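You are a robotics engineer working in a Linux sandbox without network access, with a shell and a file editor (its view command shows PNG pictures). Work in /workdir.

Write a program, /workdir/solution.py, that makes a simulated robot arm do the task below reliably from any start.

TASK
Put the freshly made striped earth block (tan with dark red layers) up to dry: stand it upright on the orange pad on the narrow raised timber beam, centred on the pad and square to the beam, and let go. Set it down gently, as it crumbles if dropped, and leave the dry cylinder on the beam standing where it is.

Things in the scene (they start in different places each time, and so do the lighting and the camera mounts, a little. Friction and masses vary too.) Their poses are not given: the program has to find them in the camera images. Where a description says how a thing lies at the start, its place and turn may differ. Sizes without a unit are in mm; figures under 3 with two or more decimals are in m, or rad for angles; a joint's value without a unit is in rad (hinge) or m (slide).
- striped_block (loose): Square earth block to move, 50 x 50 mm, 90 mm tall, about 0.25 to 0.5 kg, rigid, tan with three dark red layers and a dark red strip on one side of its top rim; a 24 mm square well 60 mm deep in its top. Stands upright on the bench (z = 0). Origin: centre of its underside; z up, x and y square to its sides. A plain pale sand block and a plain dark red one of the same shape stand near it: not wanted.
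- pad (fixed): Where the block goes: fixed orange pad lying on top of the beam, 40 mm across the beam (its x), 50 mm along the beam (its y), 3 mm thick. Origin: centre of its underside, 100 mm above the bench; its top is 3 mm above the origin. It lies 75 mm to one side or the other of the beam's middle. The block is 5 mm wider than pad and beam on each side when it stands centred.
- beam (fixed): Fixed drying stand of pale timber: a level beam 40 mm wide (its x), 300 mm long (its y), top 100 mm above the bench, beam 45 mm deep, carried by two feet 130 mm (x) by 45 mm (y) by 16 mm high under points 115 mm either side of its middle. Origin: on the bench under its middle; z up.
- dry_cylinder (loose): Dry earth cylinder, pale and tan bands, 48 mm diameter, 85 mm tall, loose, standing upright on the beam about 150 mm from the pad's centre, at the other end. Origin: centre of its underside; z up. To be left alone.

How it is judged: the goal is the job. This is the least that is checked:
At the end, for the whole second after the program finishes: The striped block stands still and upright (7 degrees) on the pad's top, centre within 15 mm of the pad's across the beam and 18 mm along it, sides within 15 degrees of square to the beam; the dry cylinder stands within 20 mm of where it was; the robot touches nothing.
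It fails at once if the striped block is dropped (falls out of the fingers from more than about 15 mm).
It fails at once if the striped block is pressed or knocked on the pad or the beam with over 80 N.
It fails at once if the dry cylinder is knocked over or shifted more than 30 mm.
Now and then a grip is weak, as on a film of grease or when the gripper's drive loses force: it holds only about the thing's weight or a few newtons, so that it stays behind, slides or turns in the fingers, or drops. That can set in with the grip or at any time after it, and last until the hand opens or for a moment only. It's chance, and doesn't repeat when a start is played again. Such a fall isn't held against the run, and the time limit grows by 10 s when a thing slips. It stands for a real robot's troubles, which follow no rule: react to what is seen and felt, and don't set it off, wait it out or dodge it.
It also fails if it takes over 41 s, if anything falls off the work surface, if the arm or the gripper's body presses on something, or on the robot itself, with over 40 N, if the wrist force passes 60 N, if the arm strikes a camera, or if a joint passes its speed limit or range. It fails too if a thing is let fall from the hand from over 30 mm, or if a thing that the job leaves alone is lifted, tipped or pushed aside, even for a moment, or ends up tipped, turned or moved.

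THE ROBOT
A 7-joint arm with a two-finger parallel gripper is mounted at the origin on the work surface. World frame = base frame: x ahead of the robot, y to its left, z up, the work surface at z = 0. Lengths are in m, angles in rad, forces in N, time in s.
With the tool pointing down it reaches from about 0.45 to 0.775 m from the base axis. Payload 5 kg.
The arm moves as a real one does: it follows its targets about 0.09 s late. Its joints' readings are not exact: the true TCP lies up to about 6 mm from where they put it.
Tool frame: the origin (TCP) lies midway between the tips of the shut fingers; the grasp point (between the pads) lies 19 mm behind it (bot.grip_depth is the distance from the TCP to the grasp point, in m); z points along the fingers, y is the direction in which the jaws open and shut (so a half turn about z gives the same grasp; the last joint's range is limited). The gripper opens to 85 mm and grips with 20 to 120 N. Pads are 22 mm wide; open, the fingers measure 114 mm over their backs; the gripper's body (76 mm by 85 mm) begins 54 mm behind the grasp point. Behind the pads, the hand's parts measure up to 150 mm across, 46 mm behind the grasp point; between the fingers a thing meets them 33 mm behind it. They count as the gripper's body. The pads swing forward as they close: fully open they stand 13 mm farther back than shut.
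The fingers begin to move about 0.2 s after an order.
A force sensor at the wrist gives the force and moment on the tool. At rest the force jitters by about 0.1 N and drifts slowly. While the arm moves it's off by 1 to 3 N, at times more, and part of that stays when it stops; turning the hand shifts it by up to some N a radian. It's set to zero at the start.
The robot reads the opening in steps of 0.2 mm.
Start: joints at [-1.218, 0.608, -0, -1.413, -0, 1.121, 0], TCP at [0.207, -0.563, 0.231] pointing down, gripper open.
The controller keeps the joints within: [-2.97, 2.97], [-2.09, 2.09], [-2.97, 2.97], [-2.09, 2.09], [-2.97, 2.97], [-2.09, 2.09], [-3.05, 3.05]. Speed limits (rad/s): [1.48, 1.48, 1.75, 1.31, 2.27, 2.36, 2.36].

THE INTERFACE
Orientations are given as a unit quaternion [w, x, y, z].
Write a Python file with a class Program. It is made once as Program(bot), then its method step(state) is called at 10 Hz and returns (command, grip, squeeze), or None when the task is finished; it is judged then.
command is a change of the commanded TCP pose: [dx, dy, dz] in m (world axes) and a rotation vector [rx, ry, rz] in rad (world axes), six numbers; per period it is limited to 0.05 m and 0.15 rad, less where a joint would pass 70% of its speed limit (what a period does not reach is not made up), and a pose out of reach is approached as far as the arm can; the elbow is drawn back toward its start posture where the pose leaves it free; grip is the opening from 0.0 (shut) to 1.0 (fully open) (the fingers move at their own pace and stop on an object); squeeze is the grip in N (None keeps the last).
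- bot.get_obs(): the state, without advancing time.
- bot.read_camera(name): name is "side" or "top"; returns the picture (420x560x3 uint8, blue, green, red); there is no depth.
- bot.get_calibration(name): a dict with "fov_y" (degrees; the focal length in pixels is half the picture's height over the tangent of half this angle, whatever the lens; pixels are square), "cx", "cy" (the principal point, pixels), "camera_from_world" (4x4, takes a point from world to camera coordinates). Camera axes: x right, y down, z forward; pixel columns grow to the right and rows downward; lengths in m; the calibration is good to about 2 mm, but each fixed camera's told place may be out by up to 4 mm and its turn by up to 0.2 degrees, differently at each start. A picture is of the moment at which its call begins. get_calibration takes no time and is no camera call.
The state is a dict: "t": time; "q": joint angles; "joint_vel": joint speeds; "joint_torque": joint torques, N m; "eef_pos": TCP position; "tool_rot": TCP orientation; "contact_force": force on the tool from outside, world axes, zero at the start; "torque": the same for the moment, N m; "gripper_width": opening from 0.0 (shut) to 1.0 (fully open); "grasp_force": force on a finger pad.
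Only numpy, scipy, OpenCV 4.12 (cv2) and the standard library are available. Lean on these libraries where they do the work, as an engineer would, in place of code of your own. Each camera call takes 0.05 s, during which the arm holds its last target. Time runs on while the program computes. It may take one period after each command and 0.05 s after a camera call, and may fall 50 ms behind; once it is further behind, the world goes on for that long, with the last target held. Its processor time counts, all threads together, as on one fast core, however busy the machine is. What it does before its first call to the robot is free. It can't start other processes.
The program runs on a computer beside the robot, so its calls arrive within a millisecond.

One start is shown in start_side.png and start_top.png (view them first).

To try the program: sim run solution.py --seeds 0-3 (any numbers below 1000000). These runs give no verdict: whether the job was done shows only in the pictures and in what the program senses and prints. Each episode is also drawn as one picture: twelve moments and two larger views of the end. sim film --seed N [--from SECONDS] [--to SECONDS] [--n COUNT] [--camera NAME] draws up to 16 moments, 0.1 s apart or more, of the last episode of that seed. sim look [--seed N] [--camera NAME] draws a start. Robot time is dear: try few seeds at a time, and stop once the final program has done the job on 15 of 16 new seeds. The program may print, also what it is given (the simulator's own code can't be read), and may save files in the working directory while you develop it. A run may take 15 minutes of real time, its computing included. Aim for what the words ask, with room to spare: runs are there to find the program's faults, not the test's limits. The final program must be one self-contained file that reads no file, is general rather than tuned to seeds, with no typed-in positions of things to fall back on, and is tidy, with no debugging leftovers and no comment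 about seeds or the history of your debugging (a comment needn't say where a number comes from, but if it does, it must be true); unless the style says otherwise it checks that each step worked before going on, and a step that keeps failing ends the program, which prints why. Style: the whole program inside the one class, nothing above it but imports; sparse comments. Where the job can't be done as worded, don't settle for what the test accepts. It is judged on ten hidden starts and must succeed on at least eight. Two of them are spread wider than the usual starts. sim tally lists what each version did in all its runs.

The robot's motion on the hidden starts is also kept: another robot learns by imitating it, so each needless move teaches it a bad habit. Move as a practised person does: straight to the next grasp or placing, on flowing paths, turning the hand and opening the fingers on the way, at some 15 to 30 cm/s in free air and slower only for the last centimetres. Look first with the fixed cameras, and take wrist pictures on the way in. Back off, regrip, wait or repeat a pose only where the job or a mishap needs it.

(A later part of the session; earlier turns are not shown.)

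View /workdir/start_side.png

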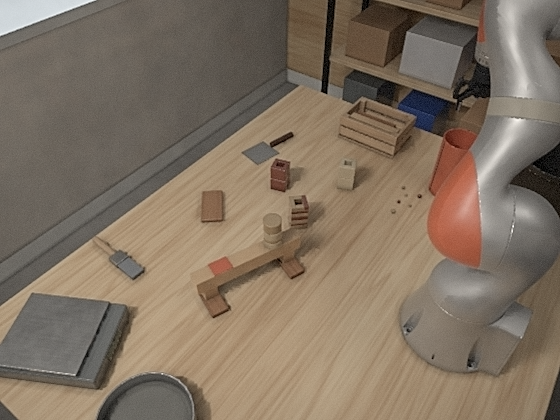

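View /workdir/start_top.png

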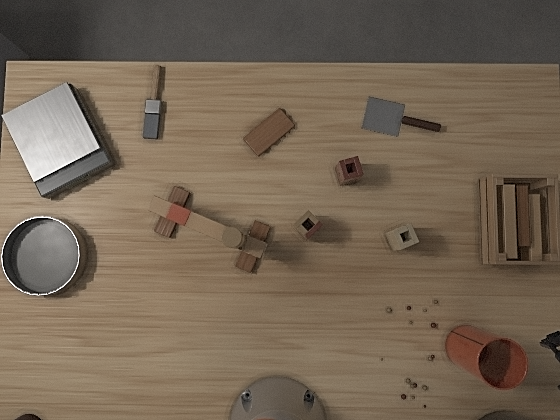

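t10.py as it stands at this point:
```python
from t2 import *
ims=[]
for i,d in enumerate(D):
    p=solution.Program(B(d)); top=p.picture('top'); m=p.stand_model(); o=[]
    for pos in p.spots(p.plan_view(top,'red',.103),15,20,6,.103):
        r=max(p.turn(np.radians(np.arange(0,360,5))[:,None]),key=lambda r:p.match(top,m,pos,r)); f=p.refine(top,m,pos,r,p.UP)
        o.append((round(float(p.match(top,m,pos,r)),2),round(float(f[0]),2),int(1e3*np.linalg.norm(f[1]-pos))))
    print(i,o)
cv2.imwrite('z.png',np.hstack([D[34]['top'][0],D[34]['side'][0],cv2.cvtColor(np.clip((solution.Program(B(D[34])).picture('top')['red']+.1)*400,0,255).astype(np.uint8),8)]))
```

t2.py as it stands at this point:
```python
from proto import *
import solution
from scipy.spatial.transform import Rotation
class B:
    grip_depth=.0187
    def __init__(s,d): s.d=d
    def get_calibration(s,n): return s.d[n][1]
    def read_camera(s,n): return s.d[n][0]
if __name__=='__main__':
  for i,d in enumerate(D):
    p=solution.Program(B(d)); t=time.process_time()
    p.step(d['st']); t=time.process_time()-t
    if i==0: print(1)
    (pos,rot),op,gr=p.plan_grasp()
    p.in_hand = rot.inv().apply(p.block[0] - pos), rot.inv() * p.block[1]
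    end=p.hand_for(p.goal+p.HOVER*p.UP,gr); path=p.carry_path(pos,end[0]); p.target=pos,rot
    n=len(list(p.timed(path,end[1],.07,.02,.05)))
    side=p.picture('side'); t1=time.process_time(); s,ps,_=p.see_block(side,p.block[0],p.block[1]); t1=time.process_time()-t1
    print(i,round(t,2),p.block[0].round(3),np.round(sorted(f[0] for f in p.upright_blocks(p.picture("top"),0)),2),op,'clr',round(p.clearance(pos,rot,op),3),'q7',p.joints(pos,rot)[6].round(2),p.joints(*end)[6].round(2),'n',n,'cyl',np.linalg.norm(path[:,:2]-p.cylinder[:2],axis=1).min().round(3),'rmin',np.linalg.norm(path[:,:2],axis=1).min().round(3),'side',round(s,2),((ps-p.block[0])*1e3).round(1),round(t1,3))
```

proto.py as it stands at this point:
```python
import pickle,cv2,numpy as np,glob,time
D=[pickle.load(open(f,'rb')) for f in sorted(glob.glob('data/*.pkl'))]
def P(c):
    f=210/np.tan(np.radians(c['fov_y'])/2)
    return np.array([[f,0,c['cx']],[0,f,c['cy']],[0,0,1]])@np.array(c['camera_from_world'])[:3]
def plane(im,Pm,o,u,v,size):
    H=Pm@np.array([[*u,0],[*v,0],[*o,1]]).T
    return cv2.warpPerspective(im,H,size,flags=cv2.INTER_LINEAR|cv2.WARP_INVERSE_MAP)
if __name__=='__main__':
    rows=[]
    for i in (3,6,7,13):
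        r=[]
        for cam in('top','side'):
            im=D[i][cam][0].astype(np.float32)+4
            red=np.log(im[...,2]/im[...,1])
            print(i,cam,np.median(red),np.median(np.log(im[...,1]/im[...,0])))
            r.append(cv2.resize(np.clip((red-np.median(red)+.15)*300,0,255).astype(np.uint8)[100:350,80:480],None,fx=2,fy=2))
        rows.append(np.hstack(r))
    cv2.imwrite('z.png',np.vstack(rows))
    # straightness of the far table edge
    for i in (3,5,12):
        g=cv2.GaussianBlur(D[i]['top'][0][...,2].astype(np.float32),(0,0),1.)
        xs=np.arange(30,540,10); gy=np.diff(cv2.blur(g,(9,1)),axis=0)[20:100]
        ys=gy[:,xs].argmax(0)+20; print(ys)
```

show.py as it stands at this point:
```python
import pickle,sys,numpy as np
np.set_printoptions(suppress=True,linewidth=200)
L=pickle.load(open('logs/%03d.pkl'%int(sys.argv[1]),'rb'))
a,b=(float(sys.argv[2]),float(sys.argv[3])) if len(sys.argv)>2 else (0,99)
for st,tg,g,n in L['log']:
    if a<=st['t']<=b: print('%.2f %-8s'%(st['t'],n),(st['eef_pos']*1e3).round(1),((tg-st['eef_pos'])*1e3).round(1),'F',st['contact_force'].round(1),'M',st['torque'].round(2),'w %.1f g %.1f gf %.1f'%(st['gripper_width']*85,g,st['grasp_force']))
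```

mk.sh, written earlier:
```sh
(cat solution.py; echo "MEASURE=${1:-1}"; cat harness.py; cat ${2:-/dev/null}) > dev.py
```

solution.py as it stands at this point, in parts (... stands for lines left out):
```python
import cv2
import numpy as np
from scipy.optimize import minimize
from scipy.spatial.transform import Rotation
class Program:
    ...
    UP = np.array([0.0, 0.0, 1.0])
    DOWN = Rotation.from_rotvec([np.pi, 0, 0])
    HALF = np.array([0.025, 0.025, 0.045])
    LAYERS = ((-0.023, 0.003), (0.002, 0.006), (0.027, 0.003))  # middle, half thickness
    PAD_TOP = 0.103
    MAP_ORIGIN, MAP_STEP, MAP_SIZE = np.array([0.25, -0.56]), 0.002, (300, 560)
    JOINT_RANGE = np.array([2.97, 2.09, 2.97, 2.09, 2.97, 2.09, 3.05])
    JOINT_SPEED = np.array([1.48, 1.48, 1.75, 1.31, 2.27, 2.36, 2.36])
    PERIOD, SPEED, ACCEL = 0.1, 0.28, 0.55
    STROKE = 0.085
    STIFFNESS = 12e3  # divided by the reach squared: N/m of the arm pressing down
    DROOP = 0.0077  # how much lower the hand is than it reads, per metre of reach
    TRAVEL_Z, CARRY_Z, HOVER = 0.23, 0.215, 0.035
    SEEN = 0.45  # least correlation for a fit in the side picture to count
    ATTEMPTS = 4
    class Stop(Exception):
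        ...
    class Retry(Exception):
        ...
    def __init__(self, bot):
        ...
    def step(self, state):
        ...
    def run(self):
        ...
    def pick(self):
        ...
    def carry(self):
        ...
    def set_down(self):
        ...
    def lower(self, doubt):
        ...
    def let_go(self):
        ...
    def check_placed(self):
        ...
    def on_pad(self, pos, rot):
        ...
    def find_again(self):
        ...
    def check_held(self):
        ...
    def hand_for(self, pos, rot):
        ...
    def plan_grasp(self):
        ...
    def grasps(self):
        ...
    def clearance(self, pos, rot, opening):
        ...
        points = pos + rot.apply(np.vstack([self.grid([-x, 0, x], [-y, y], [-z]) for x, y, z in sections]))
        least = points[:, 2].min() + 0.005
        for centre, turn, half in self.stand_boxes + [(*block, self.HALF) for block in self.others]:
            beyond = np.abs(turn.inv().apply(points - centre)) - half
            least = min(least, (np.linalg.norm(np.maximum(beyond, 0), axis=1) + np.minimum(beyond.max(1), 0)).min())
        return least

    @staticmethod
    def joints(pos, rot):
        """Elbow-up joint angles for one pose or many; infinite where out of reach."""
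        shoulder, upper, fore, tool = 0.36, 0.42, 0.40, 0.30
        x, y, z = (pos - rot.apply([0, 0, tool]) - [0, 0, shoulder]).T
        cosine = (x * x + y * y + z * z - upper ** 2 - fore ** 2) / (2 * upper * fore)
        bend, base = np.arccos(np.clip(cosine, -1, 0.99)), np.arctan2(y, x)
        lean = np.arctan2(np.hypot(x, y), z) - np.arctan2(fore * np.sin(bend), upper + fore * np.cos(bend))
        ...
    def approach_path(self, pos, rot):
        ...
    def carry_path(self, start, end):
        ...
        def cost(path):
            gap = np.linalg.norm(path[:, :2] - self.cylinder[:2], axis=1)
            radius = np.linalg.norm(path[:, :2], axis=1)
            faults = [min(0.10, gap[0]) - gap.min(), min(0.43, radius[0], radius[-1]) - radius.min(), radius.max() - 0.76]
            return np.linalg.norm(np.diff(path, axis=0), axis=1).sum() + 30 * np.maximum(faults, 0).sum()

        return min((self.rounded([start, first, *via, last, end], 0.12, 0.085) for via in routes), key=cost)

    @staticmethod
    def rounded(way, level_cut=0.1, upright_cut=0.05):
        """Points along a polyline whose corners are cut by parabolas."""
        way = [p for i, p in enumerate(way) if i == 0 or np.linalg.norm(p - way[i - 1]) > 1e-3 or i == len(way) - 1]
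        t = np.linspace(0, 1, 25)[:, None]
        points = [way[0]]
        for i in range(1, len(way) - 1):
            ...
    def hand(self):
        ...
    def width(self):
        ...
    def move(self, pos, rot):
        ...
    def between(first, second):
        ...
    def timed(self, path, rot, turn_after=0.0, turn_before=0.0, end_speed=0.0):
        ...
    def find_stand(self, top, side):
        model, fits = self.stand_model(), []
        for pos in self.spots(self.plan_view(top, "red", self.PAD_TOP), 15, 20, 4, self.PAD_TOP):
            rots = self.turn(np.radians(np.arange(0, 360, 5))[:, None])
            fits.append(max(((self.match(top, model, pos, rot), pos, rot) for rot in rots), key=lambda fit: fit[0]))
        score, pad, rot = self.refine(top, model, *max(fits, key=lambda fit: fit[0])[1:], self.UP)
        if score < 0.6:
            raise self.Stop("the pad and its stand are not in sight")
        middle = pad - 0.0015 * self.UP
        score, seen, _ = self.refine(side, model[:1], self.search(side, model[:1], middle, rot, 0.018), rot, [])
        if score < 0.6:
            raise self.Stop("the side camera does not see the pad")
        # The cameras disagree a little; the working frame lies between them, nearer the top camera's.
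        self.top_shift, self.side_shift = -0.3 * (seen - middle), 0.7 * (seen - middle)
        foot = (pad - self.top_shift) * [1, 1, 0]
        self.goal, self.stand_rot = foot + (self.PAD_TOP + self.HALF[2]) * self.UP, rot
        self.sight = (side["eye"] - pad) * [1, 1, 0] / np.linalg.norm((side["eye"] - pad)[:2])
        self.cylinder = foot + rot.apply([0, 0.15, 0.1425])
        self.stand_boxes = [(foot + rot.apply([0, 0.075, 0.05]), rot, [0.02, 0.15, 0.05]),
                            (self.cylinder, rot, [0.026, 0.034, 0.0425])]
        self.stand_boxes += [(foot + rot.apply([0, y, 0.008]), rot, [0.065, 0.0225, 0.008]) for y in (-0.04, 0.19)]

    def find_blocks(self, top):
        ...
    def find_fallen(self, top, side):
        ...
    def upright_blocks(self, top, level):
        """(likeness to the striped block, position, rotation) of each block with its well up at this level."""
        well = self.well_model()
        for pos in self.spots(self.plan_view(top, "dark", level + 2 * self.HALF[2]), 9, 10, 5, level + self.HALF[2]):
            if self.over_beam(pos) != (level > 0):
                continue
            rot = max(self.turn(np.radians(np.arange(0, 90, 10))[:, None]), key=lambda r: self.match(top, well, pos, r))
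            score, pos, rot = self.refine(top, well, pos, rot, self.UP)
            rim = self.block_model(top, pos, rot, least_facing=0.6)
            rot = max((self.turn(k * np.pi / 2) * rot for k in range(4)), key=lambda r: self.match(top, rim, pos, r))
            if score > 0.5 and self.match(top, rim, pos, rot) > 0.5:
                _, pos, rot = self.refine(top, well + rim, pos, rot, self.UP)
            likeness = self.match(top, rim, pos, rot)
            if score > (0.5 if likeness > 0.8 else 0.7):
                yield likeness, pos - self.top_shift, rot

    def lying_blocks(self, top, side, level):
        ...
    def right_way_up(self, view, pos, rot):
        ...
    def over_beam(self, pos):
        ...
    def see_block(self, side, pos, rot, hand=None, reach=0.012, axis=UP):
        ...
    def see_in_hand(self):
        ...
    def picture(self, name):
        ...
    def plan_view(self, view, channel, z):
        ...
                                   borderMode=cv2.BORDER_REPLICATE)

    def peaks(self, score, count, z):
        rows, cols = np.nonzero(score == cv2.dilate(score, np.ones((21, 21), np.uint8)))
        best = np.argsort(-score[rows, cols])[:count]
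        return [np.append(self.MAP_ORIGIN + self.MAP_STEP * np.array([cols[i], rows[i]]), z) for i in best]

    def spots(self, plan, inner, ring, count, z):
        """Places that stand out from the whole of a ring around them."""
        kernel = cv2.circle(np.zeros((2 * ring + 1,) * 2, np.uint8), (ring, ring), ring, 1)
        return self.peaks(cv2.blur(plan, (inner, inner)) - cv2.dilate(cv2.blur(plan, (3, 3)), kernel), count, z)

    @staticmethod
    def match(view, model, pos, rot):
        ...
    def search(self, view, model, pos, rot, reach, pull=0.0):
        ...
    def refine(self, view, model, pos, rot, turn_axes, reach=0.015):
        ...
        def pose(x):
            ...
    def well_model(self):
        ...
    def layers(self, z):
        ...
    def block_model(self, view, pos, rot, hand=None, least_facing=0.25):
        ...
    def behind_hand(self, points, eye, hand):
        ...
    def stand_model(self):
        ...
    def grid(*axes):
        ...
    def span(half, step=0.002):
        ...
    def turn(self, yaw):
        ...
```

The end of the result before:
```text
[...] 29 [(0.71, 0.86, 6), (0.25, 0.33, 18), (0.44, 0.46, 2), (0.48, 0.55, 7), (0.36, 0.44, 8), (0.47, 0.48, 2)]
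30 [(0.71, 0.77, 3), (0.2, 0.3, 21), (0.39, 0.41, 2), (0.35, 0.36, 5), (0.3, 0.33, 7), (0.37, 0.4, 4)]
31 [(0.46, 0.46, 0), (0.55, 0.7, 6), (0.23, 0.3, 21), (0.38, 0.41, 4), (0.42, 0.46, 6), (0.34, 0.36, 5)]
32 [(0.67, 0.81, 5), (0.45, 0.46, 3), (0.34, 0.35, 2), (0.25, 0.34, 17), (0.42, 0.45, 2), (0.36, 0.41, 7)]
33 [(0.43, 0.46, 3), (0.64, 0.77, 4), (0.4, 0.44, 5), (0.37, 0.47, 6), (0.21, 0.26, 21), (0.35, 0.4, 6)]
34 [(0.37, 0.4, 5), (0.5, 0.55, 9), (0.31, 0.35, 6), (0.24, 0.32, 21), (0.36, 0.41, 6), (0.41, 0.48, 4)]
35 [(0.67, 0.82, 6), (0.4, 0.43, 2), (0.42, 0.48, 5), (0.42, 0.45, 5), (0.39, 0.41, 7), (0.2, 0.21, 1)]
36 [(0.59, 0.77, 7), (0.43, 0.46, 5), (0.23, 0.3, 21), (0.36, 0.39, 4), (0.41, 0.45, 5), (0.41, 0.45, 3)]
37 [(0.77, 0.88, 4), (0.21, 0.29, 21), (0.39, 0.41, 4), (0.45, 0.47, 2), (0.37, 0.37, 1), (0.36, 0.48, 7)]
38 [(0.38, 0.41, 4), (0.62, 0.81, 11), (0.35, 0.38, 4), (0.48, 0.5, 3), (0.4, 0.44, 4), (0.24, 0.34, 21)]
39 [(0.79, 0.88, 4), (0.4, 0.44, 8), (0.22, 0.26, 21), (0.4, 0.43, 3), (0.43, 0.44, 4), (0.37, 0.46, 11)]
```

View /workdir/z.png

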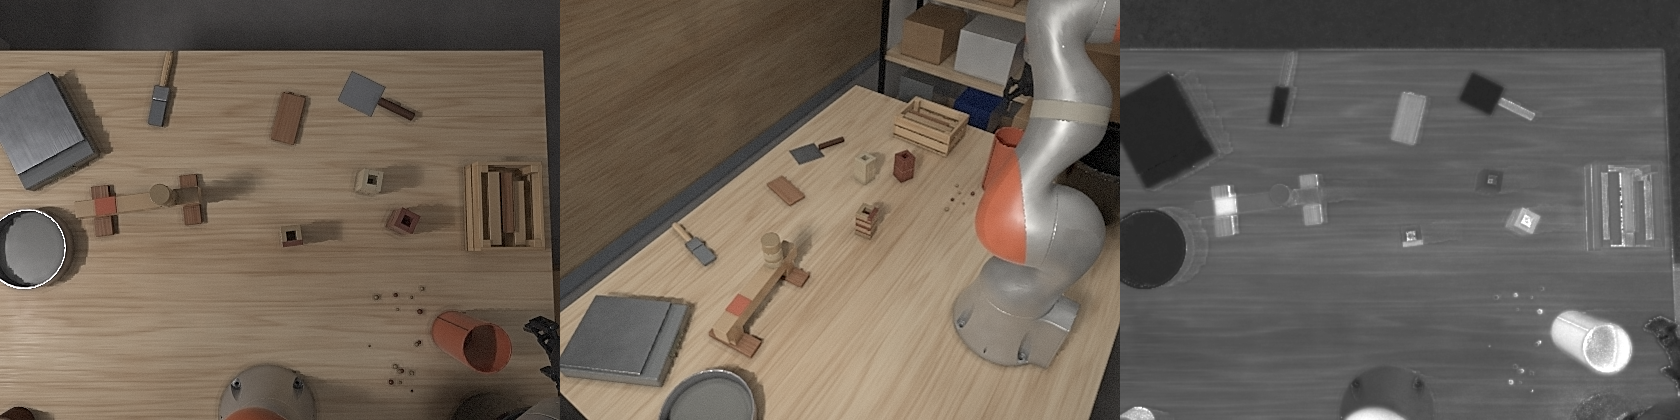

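```bash
cd /workdir; cat > ed7.py <<'E'
exec(open('ed.py').read().split('rep("0.1,')[0])
rep("""        model, fits = self.stand_model(), []
        for pos in self.spots(self.plan_view(top, "red", self.PAD_TOP), 15, 20, 4, self.PAD_TOP):
            rots = self.turn(np.radians(np.arange(0, 360, 5))[:, None])
""","""        model, plan, fits = self.stand_model(), self.plan_view(top, "red", self.PAD_TOP), []
        rots = list(self.turn(np.radians(np.arange(0, 360, 5))[:, None]))
        for pos in self.peaks(cv2.blur(plan, (21, 21)) - cv2.blur(plan, (45, 45)), 6, self.PAD_TOP):
""")
rep("""        well = self.well_model()
        for pos in self.spots(self.plan_view(top, "dark", level + 2 * self.HALF[2]), 9, 10, 5, level + self.HALF[2]):
""","""        well, plan = self.well_model(), self.plan_view(top, "dark", level + 2 * self.HALF[2])
        ring = cv2.circle(np.zeros((21, 21), np.uint8), (10, 10), 10, 1)
        darker_than_rim = cv2.blur(plan, (9, 9)) - cv2.dilate(cv2.blur(plan, (3, 3)), ring)
        for pos in self.peaks(darker_than_rim, 6, level + self.HALF[2]):
""")
between("    def spots(","    @staticmethod\n    def match","")
open('solution.py','w').write(s)
E
python3 ed7.py; sed -i "s/for pos in p.spots.*/pl=p.plan_view(top,'red',.103)\n    for pos in p.peaks(cv2.blur(pl,(21,21))-cv2.blur(pl,(45,45)),6,.103):/" t10.py; python3 t10.py; python3 t2.py | tail -7| cut -c1-150
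```

```text
0 [(0.86, 0.86, 0), (0.4, 0.41, 3), (0.26, 0.35, 20), (0.51, 0.51, 1), (0.32, 0.33, 2), (0.34, 0.38, 7)]
1 [(0.73, 0.81, 4), (0.42, 0.44, 1), (0.27, 0.34, 21), (0.36, 0.37, 2), (0.34, 0.39, 5), (0.37, 0.39, 1)]
2 [(0.84, 0.89, 2), (0.27, 0.35, 19), (0.42, 0.43, 1), (0.39, 0.39, 2), (0.47, 0.48, 2), (0.5, 0.5, 1)]
3 [(0.76, 0.77, 0), (0.38, 0.4, 3), (0.24, 0.32, 17), (0.51, 0.53, 2), (0.35, 0.4, 6), (0.49, 0.5, 2)]
4 [(0.82, 0.87, 1), (0.38, 0.38, 1), (0.41, 0.44, 2), (0.21, 0.29, 19), (0.5, 0.52, 2), (0.5, 0.51, 0)]
5 [(0.74, 0.81, 3), (0.23, 0.29, 17), (0.46, 0.47, 2), (0.34, 0.34, 1), (0.32, 0.33, 5), (0.37, 0.4, 5)]
6 [(0.82, 0.85, 2), (0.28, 0.31, 4), (0.42, 0.42, 1), (0.54, 0.56, 1), (0.39, 0.41, 2), (0.52, 0.54, 1)]
7 [(0.81, 0.83, 1), (0.42, 0.45, 3), (0.23, 0.31, 18), (0.43, 0.44, 2), (0.35, 0.4, 6), (0.48, 0.48, 0)]
8 [(0.77, 0.82, 3), (0.38, 0.39, 2), (0.27, 0.36, 21), (0.4, 0.4, 2), (0.38, 0.4, 4), (0.47, 0.49, 3)]
9 [(0.78, 0.83, 3), (0.41, 0.42, 3), (0.25, 0.33, 18), (0.4, 0.47, 7), (0.36, 0.39, 5), (0.42, 0.43, 2)]
10 [(0.82, 0.84, 1), (0.48, 0.49, 0), (0.26, 0.34, 19), (0.48, 0.48, 0), (0.38, 0.39, 6), (0.32, 0.33, 1)]
11 [(0.77, 0.8, 2), (0.43, 0.45, 2), (0.2, 0.29, 20), (0.42, 0.47, 6), (0.3, 0.31, 2), (0.36, 0.37, 5)]
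12 [(0.75, 0.82, 3), (0.44, 0.44, 1), (0.27, 0.33, 18), (0.5, 0.52, 1), (0.41, 0.46, 3), (0.43, 0.46, 3)]
13 [(0.78, 0.83, 2), (0.28, 0.31, 19), (0.49, 0.5, 1), (0.37, 0.37, 2), (0.36, 0.37, 1), (0.29, 0.32, 15)]
14 [(0.76, 0.78, 2), (0.24, 0.31, 21), (0.49, 0.5, 1), (0.32, 0.34, 2), (0.45, 0.46, 0), (0.34, 0.36, 3)]
15 [(0.79, 0.82, 2), (0.23, 0.32, 21), (0.49, 0.51, 1), (0.36, 0.4, 5), (0.45, 0.46, 2), (0.3, 0.31, 0)]
16 [(0.82, 0.86, 2), (0.4, 0.41, 1), (0.25, 0.34, 21), (0.43, 0.46, 3), (0.41, 0.43, 4), (0.36, 0.38, 5)]
17 [(0.72, 0.75, 2), (0.48, 0.49, 0), (0.27, 0.33, 15), (0.48, 0.49, 2), (0.36, 0.36, 1), (0.46, 0.47, 2)]
18 [(0.81, 0.87, 2), (0.4, 0.42, 3), (0.26, 0.32, 19), (0.33, 0.33, 4), (0.37, 0.4, 4), (0.32, 0.34, 6)]
19 [(0.81, 0.87, 3), (0.48, 0.5, 3), (0.29, 0.36, 21), (0.4, 0.43, 5), (0.46, 0.48, 3), (0.51, 0.52, 1)]
20 [(0.85, 0.87, 2), (0.4, 0.41, 0), (0.23, 0.33, 18), (0.46, 0.48, 3), (0.37, 0.38, 2), (0.35, 0.35, 0)]
21 [(0.86, 0.88, 1), (0.22, 0.3, 18), (0.42, 0.43, 2), (0.4, 0.44, 4), (0.52, 0.52, 0), (0.35, 0.36, 1)]
22 [(0.82, 0.84, 1), (0.38, 0.38, 0), (0.27, 0.33, 17), (0.42, 0.45, 4), (0.45, 0.46, 2), (0.44, 0.44, 0)]
23 [(0.76, 0.8, 2), (0.42, 0.42, 0), (0.25, 0.26, 4), (0.47, 0.48, 1), (0.44, 0.45, 1), (0.36, 0.37, 2)]
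24 [(0.75, 0.83, 3), (0.42, 0.43, 2), (0.29, 0.38, 21), (0.51, 0.54, 2), (0.34, 0.34, 2), (0.51, 0.52, 2)]
25 [(0.78, 0.83, 3), (0.46, 0.47, 2), (0.25, 0.35, 21), (0.37, 0.38, 0), (0.33, 0.37, 9), (0.31, 0.33, 3)]
26 [(0.71, 0.78, 2), (0.42, 0.43, 1), (0.22, 0.32, 19), (0.46, 0.48, 1), (0.35, 0.37, 2), (0.44, 0.44, 1)]
27 [(0.86, 0.86, 0), (0.25, 0.35, 21), (0.4, 0.41, 2), (0.46, 0.47, 1), (0.46, 0.47, 0), (0.34, 0.37, 2)]
28 [(0.82, 0.83, 0), (0.26, 0.33, 21), (0.47, 0.5, 1), (0.35, 0.38, 5), (0.36, 0.38, 5), (0.4, 0.41, 2)]
29 [(0.82, 0.86, 3), (0.28, 0.35, 21), (0.45, 0.46, 1), (0.53, 0.55, 3), (0.38, 0.41, 4), (0.48, 0.48, 0)]
30 [(0.76, 0.77, 1), (0.25, 0.34, 19), (0.41, 0.41, 1), (0.35, 0.36, 2), (0.34, 0.36, 4), (0.4, 0.42, 2)]
31 [(0.67, 0.7, 1), (0.46, 0.46, 1), (0.24, 0.32, 21), (0.46, 0.46, 0), (0.39, 0.41, 2), (0.36, 0.39, 5)]
32 [(0.74, 0.81, 3), (0.48, 0.49, 2), (0.28, 0.35, 21), (0.41, 0.41, 1), (0.34, 0.37, 3), (0.43, 0.45, 3)]
33 [(0.7, 0.77, 2), (0.44, 0.44, 1), (0.22, 0.32, 21), (0.38, 0.44, 5), (0.46, 0.47, 2), (0.43, 0.44, 2)]
34 [(0.7, 0.75, 3), (0.39, 0.4, 2), (0.27, 0.35, 20), (0.46, 0.48, 2), (0.42, 0.44, 3), (0.38, 0.4, 4)]
35 [(0.81, 0.82, 1), (0.37, 0.37, 1), (0.2, 0.29, 21), (0.49, 0.51, 1), (0.41, 0.43, 2), (0.35, 0.4, 6)]
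36 [(0.73, 0.77, 2), (0.24, 0.3, 18), (0.45, 0.46, 0), (0.45, 0.46, 1), (0.44, 0.45, 1), (0.38, 0.43, 6)]
37 [(0.85, 0.88, 0), (0.24, 0.3, 21), (0.43, 0.47, 4), (0.35, 0.39, 8), (0.38, 0.39, 1), (0.46, 0.47, 2)]
38 [(0.79, 0.81, 2), (0.4, 0.41, 2), (0.24, 0.34, 18), (0.37, 0.38, 3), (0.48, 0.5, 3), (0.43, 0.44, 2)]
39 [(0.83, 0.88, 2), (0.25, 0.34, 21), (0.44, 0.44, 1), (0.4, 0.44, 8), (0.43, 0.47, 2), (0.38, 0.41, 6)]
33 0.13 [ 0.588 -0.104  0.045] [-0.19  0.36  0.96] 0.085 clr 0.033 q7 0.27 0.47 n 29 cyl 0.108 rmin 0.597 side 0.79 [ 1.8 -3.7  0. ] 0.02
34 0.11 [ 0.446 -0.061  0.045] [-0.15  0.35  0.94] 0.085 clr 0.065 q7 -0.27 0.52 n 27 cyl 0.108 rmin 0.437 side 0.83 [ 0.9 -1.5  0. ] 0.023
35 0.13 [ 0.405 -0.216  0.045] [-0.19  0.38  0.97] 0.085 clr 0.065 q7 0.53 1.67 n 29 cyl 0.105 rmin 0.433 side 0.8 [-0.8 -0.3  0. ] 0.011
36 0.14 [ 0.565 -0.125  0.045] [-0.23  0.39  0.92] 0.085 clr 0.054 q7 0.37 1.92 n 32 cyl 0.1 rmin 0.572 side 0.75 [ 1.  -1.6  0. ] 0.025
37 0.16 [ 0.514 -0.295  0.045] [-0.19  0.33  0.92] 0.085 clr 0.065 q7 1.47 1.86 n 31 cyl 0.102 rmin 0.525 side 0.75 [0.7 0.3 0. ] 0.023
38 0.18 [ 0.603 -0.1    0.045] [-0.26  0.35  0.96] 0.085 clr 0.048 q7 0.85 0.61 n 23 cyl 0.101 rmin 0.531 side 0.82 [-2.  -0.7  0. ] 0.014
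39 0.17 [ 0.564 -0.129  0.045] [-0.27  0.34  0.94] 0.085 clr 0.044 q7 0.46 1.6 n 21 cyl 0.15 rmin 0.491 side 0.82 [-0.1 -1.8  0. ] 0.019
```

```bash
cd /workdir; sed -i 's/(45, 45)), 6, self.PAD_TOP/(45, 45)), 4, self.PAD_TOP/' solution.py; python3 - <<'E'
from proto import *
d=D[34]; X=cv2.triangulatePoints(P(d['top'][1]),P(d['side'][1]),np.array([[488.],[347.]]),np.array([[452.],[137.]])); print('pot rim',(X[:3]/X[3]).ravel())
E
sh mk.sh 1; sim run dev.py --seeds 104-105 | grep -v -e printed | sed 's/(forces.*limit)//';  (cat inj.py; echo "A,B=14,18") > i.py; sh mk.sh 0 i.py; sim run dev.py --seeds 17-19 | grep -v ' see '| sed 's/(forces.*limit)//'
```

```text
pot rim [ 0.19838147 -0.49256031  0.18878086]
seed 104: ran (12.34 s, 0.14 s of it while the program computed)
  peaks : {'wrist_N': 8.33, 'joint_speed': 0.6}
      t=6.5 see 0.87 [3.3 0.6 0. ] [-0.   0.   1.6]
      t=6.5 see 0.89 [13.3 -8.1  0. ] [0.  0.  1.6]
      t=6.5 see 0.23 [ 5.1 -4.8  0. ] [ 0.   0.  -1.8]
      t=6.5 see 0.89 [ 0.  -0.6  0. ] [-0.1 -0.4  0. ]
      contact at -0.4 mm, doubt 1.1 slipped False r 0.42->0.62
      t=7.9 see 0.84 [-0.1 -0.7  0. ] [0.  0.  1.1]
      t=9.0 see 0.89 [-0.5 -0.9  0. ] [0.  0.  1.6]
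    Done: the block stands 1.0 mm from the pad's centre.
      finished t=9.0
      MEASURED 0.80 world [-3.   1.5] beam [ 3.3 -0.4] yaw -0.4
      log 27
seed 105: ran (12.1 s)
  peaks : {'wrist_N': 8.4, 'joint_speed': 0.37}
      t=6.3 see 0.73 [10.2  5.2  0. ] [-0.   0.   0.3]
      t=6.3 see 0.14 [ 3.8 10.   0. ] [-0.   0.   0.3]
      t=6.3 see 0.13 [-2.5 12.   0. ] [ 0.  -0.  -4.8]
      t=6.3 see 0.74 [0.3 0.  0. ] [ 0.  -0.6 -0. ]
      contact at -0.2 mm, doubt 0.0 slipped False r 0.67->0.57
      t=7.7 see 0.71 [-0.6 -1.4  0. ] [ 0.   0.  -2.4]
      t=8.8 see 0.79 [-1.  -0.2  0. ] [ 0.   0.  -0.8]
    Done: the block stands 1.0 mm from the pad's centre.
      finished t=8.8
      MEASURED 0.90 world [-2.9  0.7] beam [ 2.9 -0.7] yaw 3.8
      log 28
seed 104 drawn, picture: /workdir/pics/film_69_104.png
seed 105 drawn, picture: /workdir/pics/film_69_105.png
2 run
seed 17: ran (13.49 s, 0.09 s of it while the program computed)
  peaks : {'wrist_N': 7.43, 'joint_speed': 0.43}
  printed:
      grasp t=0.0 [ 0.485 -0.278  0.05 ] [-0.  0. -1.] 0.085
    Attempt 1 failed: the block is not between the fingers.
      grasp t=4.0 [ 0.485 -0.281  0.05 ] [-0.  0. -1.] 0.085
      contact at -4.1 mm, doubt 4.0 slipped True r 0.56->0.61
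    Done: the block stands 3.1 mm from the pad's centre.
      finished t=12.1
      log 31
seed 18: ran (19.52 s, 0.27 s of it while the program computed)
  peaks : {'wrist_N': 11.27, 'joint_speed': 0.53}
  printed:
      grasp t=0.0 [ 0.601 -0.186  0.05 ] [-0. -0. -1.] 0.085
    Attempt 1 failed: the block is not between the fingers.
      fallen [ 0.555 -0.004  0.025] [0.98 0.21 0.  ]
      grasp t=8.1 [ 0.573 -0.     0.014] [-0.49 -0.11 -0.87] 0.085
      contact at 6.6 mm, doubt 8.2 slipped False r 0.56->0.45
      contact at 0.2 mm, doubt 0.0 slipped False r 0.56->0.45
    Done: the block stands 1.7 mm from the pad's centre.
      finished t=18.2
      log 30
seed 19: ran (16.81 s, 0.41 s of it while the program computed)
  peaks : {'wrist_N': 13.12, 'joint_speed': 0.32}
  printed:
      grasp t=0.0 [ 0.549 -0.111  0.05 ] [-0. -0. -1.] 0.085
    Attempt 1 failed: the block is not between the fingers.
      fallen [0.63  0.091 0.045] [0. 0. 1.]
      grasp t=8.4 [0.63  0.091 0.05 ] [-0. -0. -1.] 0.085
      contact at -0.2 mm, doubt 1.4 slipped False r 0.64->0.61
    Done: the block stands 1.0 mm from the pad's centre.
      finished t=15.5
      log 29
seed 17 drawn, picture: /workdir/pics/film_72_17.png
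seed 18 drawn, picture: /workdir/pics/film_72_18.png
seed 19 drawn, picture: /workdir/pics/film_72_19.png
3 run
```

```bash
cd /workdir; python3 show.py 31 2.2 10.8 | cut -c1-140; python3 show.py 30 13.5 17.5 | awk 'NR%2'
```

View /workdir/pics/film_72_18.png

```text
2.29 pick     [ 485.  -277.8  109.8] [ -0.1   0.  -36.2] F [ 0.5 -0.  -0.2] M [-0.01  0.02 -0.02] w 85.1 g 1.0 gf 0.0
2.39 pick     [ 484.8 -277.8   87.9] [ -0.    0.  -27.2] F [ 1.   0.2 -0.1] M [ 0.01  0.04 -0.02] w 85.1 g 1.0 gf 0.0
2.49 pick     [ 484.7 -277.8   71. ] [  0.1  -0.  -17. ] F [ 0.4 -0.4 -0.5] M [ 0.01  0.03 -0.01] w 85.1 g 0.0 gf 0.0
2.59 pick     [ 484.7 -277.7   59.7] [ 0.1 -0.1 -9.4] F [ 0.5 -0.2 -0.4] M [ 0.    0.04 -0.02] w 85.1 g 0.0 gf 0.0
2.69 pick     [ 484.7 -277.8   53.4] [ 0.1 -0.1 -3.1] F [-0.3  0.3  0.3] M [ 0.02  0.03 -0.01] w 85.1 g 0.0 gf 0.0
2.79 pick     [ 484.7 -277.7   50.6] [ 0.1 -0.1 -0.3] F [ 0.4  0.1 -0.1] M [ 0.02  0.02 -0.01] w 72.8 g 0.0 gf 0.0
2.89 pick     [ 484.8 -277.8   50.3] [ 0. -0.  0.] F [0.3 0.2 0.4] M [ 0.    0.02 -0.01] w 58.8 g 0.0 gf 0.0
2.99 carry    [ 485.  -277.9   50.4] [-0.2  0.1  4.4] F [0.5 0.7 2.6] M [-0.03 -0.16 -0.03] w 49.6 g 0.0 gf 26.8
3.09 carry    [ 484.7 -277.7   51.7] [ 0.2 -0.1  9.4] F [-0.1  0.9 -4.7] M [ 0.01  0.01 -0.03] w 49.6 g 0.0 gf 26.6
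3.19 carry    [ 484.7 -277.7   56.3] [ 0.1 -0.1 17.5] F [-0.3  1.4 -2.1] M [ 0.11  0.   -0.02] w 49.6 g 0.0 gf 26.3
3.29 carry    [ 484.6 -277.7   64.5] [ 0.2 -0.1 27.8] F [ 0.3 -0.1 -3.4] M [ 0.    0.01 -0.  ] w 49.4 g 0.0 gf 26.3
3.39 carry    [ 484.6 -277.7   78.5] [ 0.2 -0.1 37.3] F [-0.4 -0.4 -2.9] M [ 0.03  0.1  -0.01] w 49.2 g 0.0 gf 26.3
3.49 find_again [ 484.8 -277.8   98. ] [ 0.  -0.  17.7] F [ 0.7  0.7 -1.2] M [ 0.01  0.03 -0.01] w 42.8 g 1.0 gf 0.0
3.59 find_again [ 485.3 -278.1  113.9] [-0.5  0.3  1.9] F [0.7 0.2 3.3] M [ 0.    0.02 -0.01] w 27.1 g 1.0 gf 0.0
3.69 find_again [ 485.  -277.9  115.8] [-0.2  0.1 -0. ] F [0.4 0.1 0.2] M [ 0.    0.03 -0.03] w 11.2 g 1.0 gf 0.0
3.79 find_again [ 484.8 -277.8  115.8] [-0.  0. -0.] F [0.5 0.1 0.1] M [-0.01  0.01 -0.  ] w 24.3 g 1.0 gf 0.0
3.89 find_again [ 484.8 -277.8  115.8] [-0.  0. -0.] F [0.3 0.3 0.2] M [ 0.    0.04 -0.03] w 39.2 g 1.0 gf 0.0
3.99 pick     [ 484.8 -277.8  115.8] [ 0.  -0.1 -2.7] F [0.2 0.2 0.2] M [-0.01  0.02 -0.  ] w 54.1 g 1.0 gf 0.0
4.14 pick     [ 484.9 -277.9  114.9] [-0.  -0.4 -9.9] F [ 0.3 -0.3  0.2] M [ 0.02 -0.01 -0.01] w 75.3 g 1.0 gf 0.0
4.24 pick     [ 485.  -278.1  110.8] [ -0.1  -0.8 -19.1] F [0.4 0.3 1.3] M [-0.    0.02 -0.02] w 84.9 g 1.0 gf 0.0
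4.34 pick     [ 485.  -278.6  101.5] [ -0.1  -1.2 -27.2] F [0.3 0.3 0.8] M [-0.01  0.03 -0.01] w 85.1 g 1.0 gf 0.0
4.44 pick     [ 485.1 -279.3   87.4] [ -0.2  -1.1 -26.4] F [0.4 0.3 1. ] M [0.01 0.   0.01] w 85.1 g 1.0 gf 0.0
4.54 pick     [ 484.9 -279.9   71.6] [  0.   -0.9 -18.6] F [ 0.4 -0.2 -0. ] M [-0.    0.02 -0.  ] w 85.1 g 0.0 gf 0.0
4.64 pick     [ 484.8 -280.4   59.6] [ 0.1 -0.5 -9.3] F [ 0.  -0.  -0.8] M [-0.01  0.    0.  ] w 85.1 g 0.0 gf 0.0
4.74 pick     [ 484.8 -280.7   52.8] [ 0.2 -0.2 -2.5] F [ 0.5  0.5 -0.8] M [ 0.01  0.02 -0.01] w 85.1 g 0.0 gf 0.0
4.84 pick     [ 484.8 -280.9   50.5] [ 0.1 -0.1 -0.2] F [ 0.4 -0.1 -0.1] M [ 0.01  0.02 -0.01] w 72.8 g 0.0 gf 0.0
4.94 pick     [ 484.9 -280.9   50.3] [ 0. -0.  0.] F [ 0.4 -0.1  0.3] M [-0.    0.01 -0.01] w 58.8 g 0.0 gf 0.0
5.04 carry    [ 485.  -281.    50.4] [-0.1  0.   4.5] F [-0.3  0.3  1.8] M [0.07 0.21 0.  ] w 49.6 g 0.0 gf 26.3
5.14 carry    [ 484.8 -280.8   51.7] [ 0.2 -0.1  9.5] F [-0.1  0.2 -4.3] M [ 0.01  0.01 -0.01] w 49.6 g 0.0 gf 26.5
5.24 carry    [ 484.8 -280.8   56.4] [ 0.2 -0.1 17.6] F [ 0.5  0.2 -3.1] M [ 0.03 -0.12  0.01] w 49.4 g 0.0 gf 26.7
5.34 carry    [ 484.8 -280.8   64.6] [ 0.2 -0.1 27.9] F [ 0.3  0.5 -2.7] M [ 0.   -0.02  0.  ] w 49.4 g 0.0 gf 26.3
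5.44 carry    [ 484.7 -280.8   78.6] [ 0.2 -0.1 37.6] F [ 0.2  0.6 -3.7] M [0.01 0.01 0.01] w 49.2 g 0.0 gf 32.6
5.54 carry    [ 484.8 -280.8   98.2] [ 0.3  0.3 45.2] F [ 0.7  0.1 -4.3] M [-0.02 -0.01  0.01] w 49.2 g 0.0 gf 32.6
5.64 carry    [ 485.  -280.8  122.6] [ 2.5  5.6 47.4] F [ 0.5 -0.3 -4.6] M [-0.01  0.02 -0.01] w 49.2 g 0.0 gf 32.6
5.74 carry    [ 485.9 -279.   149.4] [ 7.6 17.5 42.6] F [-0.5 -0.9 -3.5] M [-0.06  0.01  0.01] w 49.2 g 0.0 gf 32.6
5.84 carry    [ 489.3 -271.5  174.6] [13.2 30.6 32.8] F [-0.6 -1.1 -3.3] M [-0.16  0.05 -0.01] w 49.2 g 0.0 gf 32.6
5.94 carry    [ 496.1 -256.4  194.9] [16.9 39.2 21. ] F [-0.2 -1.3 -1.5] M [-0.11  0.03 -0.01] w 49.2 g 0.0 gf 32.6
6.04 carry    [ 505.4 -235.4  208.7] [18.5 43.  11.2] F [ 0.3 -0.1 -0.9] M [-0.06  0.02 -0.01] w 49.2 g 0.0 gf 32.6
6.14 carry    [ 515.8 -211.5  216.3] [19.1 44.2  4.5] F [-0.  -0.1 -2.9] M [-0.03 -0.    0.  ] w 49.2 g 0.0 gf 32.6
6.24 carry    [ 526.7 -186.7  219.7] [19.3 44.4  1.1] F [ 1.1 -0.8 -2.4] M [ 0.01 -0.   -0.  ] w 49.2 g 0.0 gf 32.7
6.34 carry    [ 537.6 -161.7  220.6] [19.4 44.5  0.2] F [ 1.1  0.4 -3.1] M [-0.02  0.   -0.  ] w 49.2 g 0.0 gf 32.7
6.44 carry    [ 548.6 -136.6  220.7] [19.4 44.5  0.1] F [ 0.4 -0.8 -2.8] M [ 0.02  0.   -0.  ] w 49.2 g 0.0 gf 32.7
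6.54 carry    [ 559.7 -111.5  220.7] [19.4 44.5  0.1] F [ 0.3  0.6 -4.4] M [-0.03  0.01 -0.01] w 49.2 g 0.0 gf 32.7
6.64 carry    [570.7 -86.5 220.7] [19.4 44.5  0.1] F [ 0.6  0.3 -2.8] M [ 0.   -0.    0.01] w 49.2 g 0.0 gf 32.7
6.74 carry    [581.7 -61.4 220.6] [19.4 44.5  0.2] F [ 0.4 -1.5 -3.2] M [-0.02 -0.01  0.02] w 49.2 g 0.0 gf 32.7
6.84 carry    [592.8 -36.3 220.7] [19.4 44.5  0.1] F [-0.4 -0.5 -3.4] M [-0.    0.01  0.01] w 49.2 g 0.0 gf 32.7
6.94 carry    [603.8 -11.2 220.7] [19.2 44.6  0.1] F [ 1.2  0.  -3.6] M [ 0.    0.01 -0.  ] w 49.2 g 0.0 gf 32.7
7.04 carry    [614.8  13.9 220.7] [17.2 45.3  0.1] F [-0.2  0.3 -3.4] M [-0.01  0.    0.02] w 49.2 g 0.0 gf 32.7
7.14 carry    [625.1  39.2 220.7] [12.8 46.7  0.1] F [-0.9  0.7 -4.1] M [-0.03 -0.04 -0.  ] w 49.2 g 0.0 gf 32.7
7.24 carry    [633.3  65.3 220.6] [ 6.9 47.9  0.2] F [ 0.   0.2 -2.5] M [-0.01 -0.05  0.01] w 49.2 g 0.0 gf 32.7
7.34 carry    [638.3  92.2 220.7] [-0.5 48.3  0.1] F [ 0.9  0.6 -2.8] M [-0.01 -0.07 -0.  ] w 49.2 g 0.0 gf 32.7
7.44 carry    [639.3 119.4 220.6] [-8.5 47.5  0.2] F [ 1.6  0.7 -3.3] M [ 0.01 -0.06  0.01] w 49.2 g 0.0 gf 32.7
7.54 carry    [635.9 146.5 220.6] [-16.6  45.2   0.2] F [ 1.4  1.2 -4.2] M [ 0.01 -0.08 -0.01] w 49.2 g 0.0 gf 32.7
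7.64 carry    [627.8 172.6 220.5] [-23.9  41.8   0.3] F [ 1.1  1.2 -3.1] M [ 0.02 -0.05  0.01] w 49.2 g 0.0 gf 32.7
7.74 carry    [615.4 196.9 220.6] [-28.6  38.8  -0.3] F [-0.1 -0.2 -4. ] M [ 0.05 -0.05  0.  ] w 49.2 g 0.0 gf 32.7
7.84 carry    [599.9 219.4 220.5] [-30.1  37.6  -2.2] F [ 1.6  0.  -5.4] M [ 0.01 -0.05 -0.01] w 49.2 g 0.0 gf 32.7
7.94 carry    [583.  240.8 219.6] [-28.2  34.7  -5.5] F [-0.6  0.8 -3.4] M [ 0.03 -0.02  0.01] w 49.2 g 0.0 gf 32.7
8.04 carry    [566.5 261.3 217. ] [-22.8  28.   -9.9] F [ 0.3  0.7 -2.7] M [ 0.04  0.02 -0.  ] w 49.2 g 0.0 gf 32.7
8.14 carry    [552.6 278.6 212.1] [-14.6  17.9 -14.9] F [ 0.1  0.2 -3. ] M [0.08 0.06 0.01] w 49.2 g 0.0 gf 32.7
8.24 carry    [542.8 290.6 204.5] [ -5.5   6.7 -15.6] F [-0.6  0.8 -3.2] M [0.08 0.09 0.01] w 49.2 g 0.0 gf 32.7
8.34 set_down [538.1 296.2 195.3] [ -2.8  -1.6 -11.9] F [-1.6  1.3 -3.8] M [0.1  0.07 0.  ] w 49.2 g 0.0 gf 32.7
8.49 set_down [536.5 296.4 187. ] [-1.2 -1.8 -5.6] F [ 0.3  0.8 -3. ] M [ 0.03 -0.04  0.  ] w 49.2 g 0.0 gf 32.7
8.59 set_down [535.4 294.7 183. ] [-0.1 -0.1 -2.3] F [-0.4 -0.9 -3.9] M [-0.04  0.02 -0.02] w 49.2 g 0.0 gf 32.7
8.69 set_down [535.2 294.5 181.2] [ 0.1  0.1 -0.9] F [-0.2  0.4 -3.9] M [-0.03  0.    0.  ] w 49.2 g 0.0 gf 32.7
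8.79 set_down [535.2 294.5 180.5] [ 0.1  0.1 -0.7] F [-0.1 -0.  -3.5] M [-0.01 -0.   -0.  ] w 49.2 g 0.0 gf 32.7
8.89 set_down [535.2 294.5 180. ] [ 0.1  0.1 -0.7] F [ 0.2  0.1 -3.6] M [ 0.    0.01 -0.01] w 49.2 g 0.0 gf 32.7
8.99 set_down [535.2 294.5 179.5] [ 0.1  0.1 -0.7] F [-0.2  0.3 -3.5] M [-0.01 -0.02 -0.  ] w 49.2 g 0.0 gf 32.7
9.09 set_down [535.2 294.6 179.1] [ 0.1  0.1 -0.7] F [ 0.  -0.3 -3.6] M [-0.    0.01  0.01] w 49.2 g 0.0 gf 32.7
9.19 set_down [535.2 294.6 178.6] [ 0.1  0.1 -0.7] F [-0.1  0.2 -3.3] M [-0.01  0.02 -0.  ] w 49.2 g 0.0 gf 32.7
9.29 set_down [535.2 294.6 178.1] [ 0.1  0.1 -0.7] F [-0.1  0.1 -3.7] M [-0.01  0.   -0.01] w 49.2 g 0.0 gf 32.7
9.39 set_down [535.2 294.6 177.7] [ 0.1  0.1 -0.7] F [ 0.  -0.2 -3.1] M [-0.02 -0.   -0.01] w 49.2 g 0.0 gf 32.7
9.49 set_down [535.2 294.5 177.2] [ 0.1  0.1 -0.7] F [-0.   0.1 -3.3] M [-0.02 -0.01 -0.02] w 49.2 g 0.0 gf 32.7
9.59 set_down [535.2 294.6 176.7] [ 0.1  0.1 -0.7] F [-0.3 -0.  -3.1] M [ 0.   -0.   -0.02] w 49.2 g 0.0 gf 32.7
9.69 set_down [535.2 294.6 176.3] [ 0.1  0.1 -0.7] F [-0.2 -0.4 -3.6] M [ 0.01 -0.02 -0.  ] w 49.2 g 0.0 gf 32.7
9.79 set_down [535.2 294.6 175.8] [ 0.1  0.1 -0.7] F [ 0.  -0.3 -3.9] M [ 0.01 -0.01 -0.01] w 49.2 g 0.0 gf 32.7
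9.89 set_down [535.2 294.5 175.3] [ 0.1  0.1 -0.7] F [-0.2 -0.3 -3.3] M [ 0.   -0.02  0.01] w 49.2 g 0.0 gf 32.7
9.99 set_down [535.2 294.6 174.9] [ 0.1  0.1 -0.7] F [-0.4 -0.  -3.2] M [-0.02 -0.01 -0.03] w 49.2 g 0.0 gf 32.7
10.09 set_down [535.2 294.6 174.4] [ 0.1  0.1 -0.7] F [-0.3 -0.1 -3.3] M [ 0.01  0.01 -0.  ] w 49.2 g 0.0 gf 32.7
10.19 set_down [535.2 294.6 173.9] [ 0.1  0.1 -0.7] F [-0.5 -0.1 -3.2] M [-0.01 -0.02 -0.03] w 49.2 g 0.0 gf 32.7
10.29 set_down [535.2 294.6 173.5] [ 0.1  0.1 -0.7] F [-0.2  0.  -3.2] M [-0.01 -0.01 -0.02] w 49.2 g 0.0 gf 32.7
10.39 set_down [535.2 294.6 173. ] [ 0.1  0.1 -0.7] F [-0.2 -0.3 -3. ] M [-0.01 -0.01 -0.01] w 49.2 g 0.0 gf 32.7
10.49 set_down [535.2 294.6 172.5] [ 0.1  0.1 -0.7] F [-0.1 -0.3 -3.4] M [ 0.01 -0.   -0.01] w 49.2 g 0.0 gf 32.7
10.59 set_down [535.2 294.6 172.1] [ 0.1  0.1 -0.7] F [ 0.  -0.5 -3.1] M [ 0.01 -0.    0.01] w 49.2 g 0.0 gf 32.7
10.69 set_down [535.2 294.5 171.6] [ 0.1  0.1 -0.7] F [-0.3 -0.4 -3.3] M [ 0.01 -0.02  0.  ] w 49.2 g 0.0 gf 32.7
10.79 set_down [535.2 294.6 171.1] [ 0.1  0.1 -0.7] F [-0.1 -0.  -3.4] M [ 0.01 -0.01  0.  ] w 49.2 g 0.0 gf 32.7
13.52 carry    [499.7  53.  232.3] [-15.3  11.    0.1] F [ 1.  -0.6 -4.2] M [-0.71 -1.36  0.03] w 49.2 g 0.0 gf 72.7
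13.72 carry    [481.9  65.8 231.9] [-20.1  14.4  -1.7] F [-0.5 -0.6 -3.7] M [-0.72 -1.47  0.03] w 49.2 g 0.0 gf 72.7
13.92 carry    [458.   83.2 228.8] [-25.9  18.5  -9.5] F [ 1.8  0.4 -4.3] M [-0.7  -1.57  0.03] w 49.2 g 0.0 gf 72.7
14.12 carry    [431.2 102.6 216.4] [ -6.8   4.6 -15.7] F [-0.3  0.2 -3.3] M [-0.59 -1.53 -0.02] w 49.2 g 0.0 gf 72.6
14.37 set_down [424.2 106.  198.2] [ -1.6  -6.1 -13.5] F [ 0.2  0.3 -3.1] M [-0.59 -1.55 -0.02] w 49.2 g 0.0 gf 72.7
14.57 set_down [422.8 100.1 183.3] [-0.1 -0.3 -6.7] F [-0.1 -0.6 -4.3] M [-0.68 -1.61  0.06] w 49.2 g 0.0 gf 72.6
14.77 set_down [422.7  99.9 176.4] [-0.  0. -1.] F [-0.1 -0.3 -4.8] M [-0.66 -1.6  -0.  ] w 49.2 g 0.0 gf 72.6
14.97 set_down [422.7  99.9 175.1] [-0.   0.  -0.7] F [ 0.1 -0.4 -4.3] M [-0.64 -1.59 -0.  ] w 49.2 g 0.0 gf 72.6
15.17 set_down [422.7  99.9 174. ] [-0.   0.  -0.7] F [ 0.1 -0.  -4.3] M [-0.64 -1.59  0.01] w 49.2 g 0.0 gf 72.6
15.37 set_down [422.7  99.9 173. ] [-0.   0.  -0.7] F [ 0.4 -0.3 -4.3] M [-0.64 -1.58  0.01] w 49.2 g 0.0 gf 72.6
15.57 set_down [422.7  99.9 172.4] [ 0. -0.  0.] F [2.1 0.1 7.1] M [-0.08 -0.02 -0.12] w 49.2 g 0.0 gf 73.1
15.82 set_down [422.7  99.9 172.9] [-0.   0.   3.5] F [ 0.3  0.  -4.5] M [-0.68 -1.64 -0.  ] w 49.2 g 0.0 gf 72.6
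16.02 set_down [422.  100.9 176. ] [-2.1  3.2 -1.2] F [ 0.7 -0.7 -3.7] M [-0.66 -1.57  0.02] w 49.2 g 0.0 gf 72.6
16.22 set_down [420.  104.  174.5] [-0.1  0.1 -0.6] F [ 0.5  0.3 -4.3] M [-0.63 -1.61  0.  ] w 49.2 g 0.0 gf 72.6
16.42 set_down [419.9 104.1 173.7] [-0.   0.  -0.2] F [-0.  -0.2 -4.4] M [-0.65 -1.58  0.01] w 49.2 g 0.0 gf 72.6
16.62 set_down [419.9 104.1 173.2] [-0.1  0.  -0.2] F [ 0.1 -0.2 -4.6] M [-0.65 -1.59 -0.  ] w 49.2 g 0.0 gf 72.6
16.82 set_down [419.9 104.1 172.8] [-0.1  0.  -0.2] F [ 0.5 -0.2 -4.3] M [-0.64 -1.61  0.01] w 49.2 g 0.0 gf 72.6
17.02 let_go   [419.9 104.1 172.6] [-0. -0.  0.] F [1.2 0.1 0.7] M [-0.38 -0.94 -0.06] w 49.2 g 1.0 gf 72.8
17.27 let_go   [419.9 104.1 172.6] [-0. -0.  0.] F [ 1.2  0.4 -0. ] M [-0.39 -0.98 -0.07] w 49.2 g 1.0 gf 72.8
17.47 let_go   [420.6 103.8 173.1] [ 7.9 -3.1  4.9] F [-0.2 -0.  -0.5] M [-0.35 -0.89  0.01] w 76.1 g 1.0 gf 0.0
```

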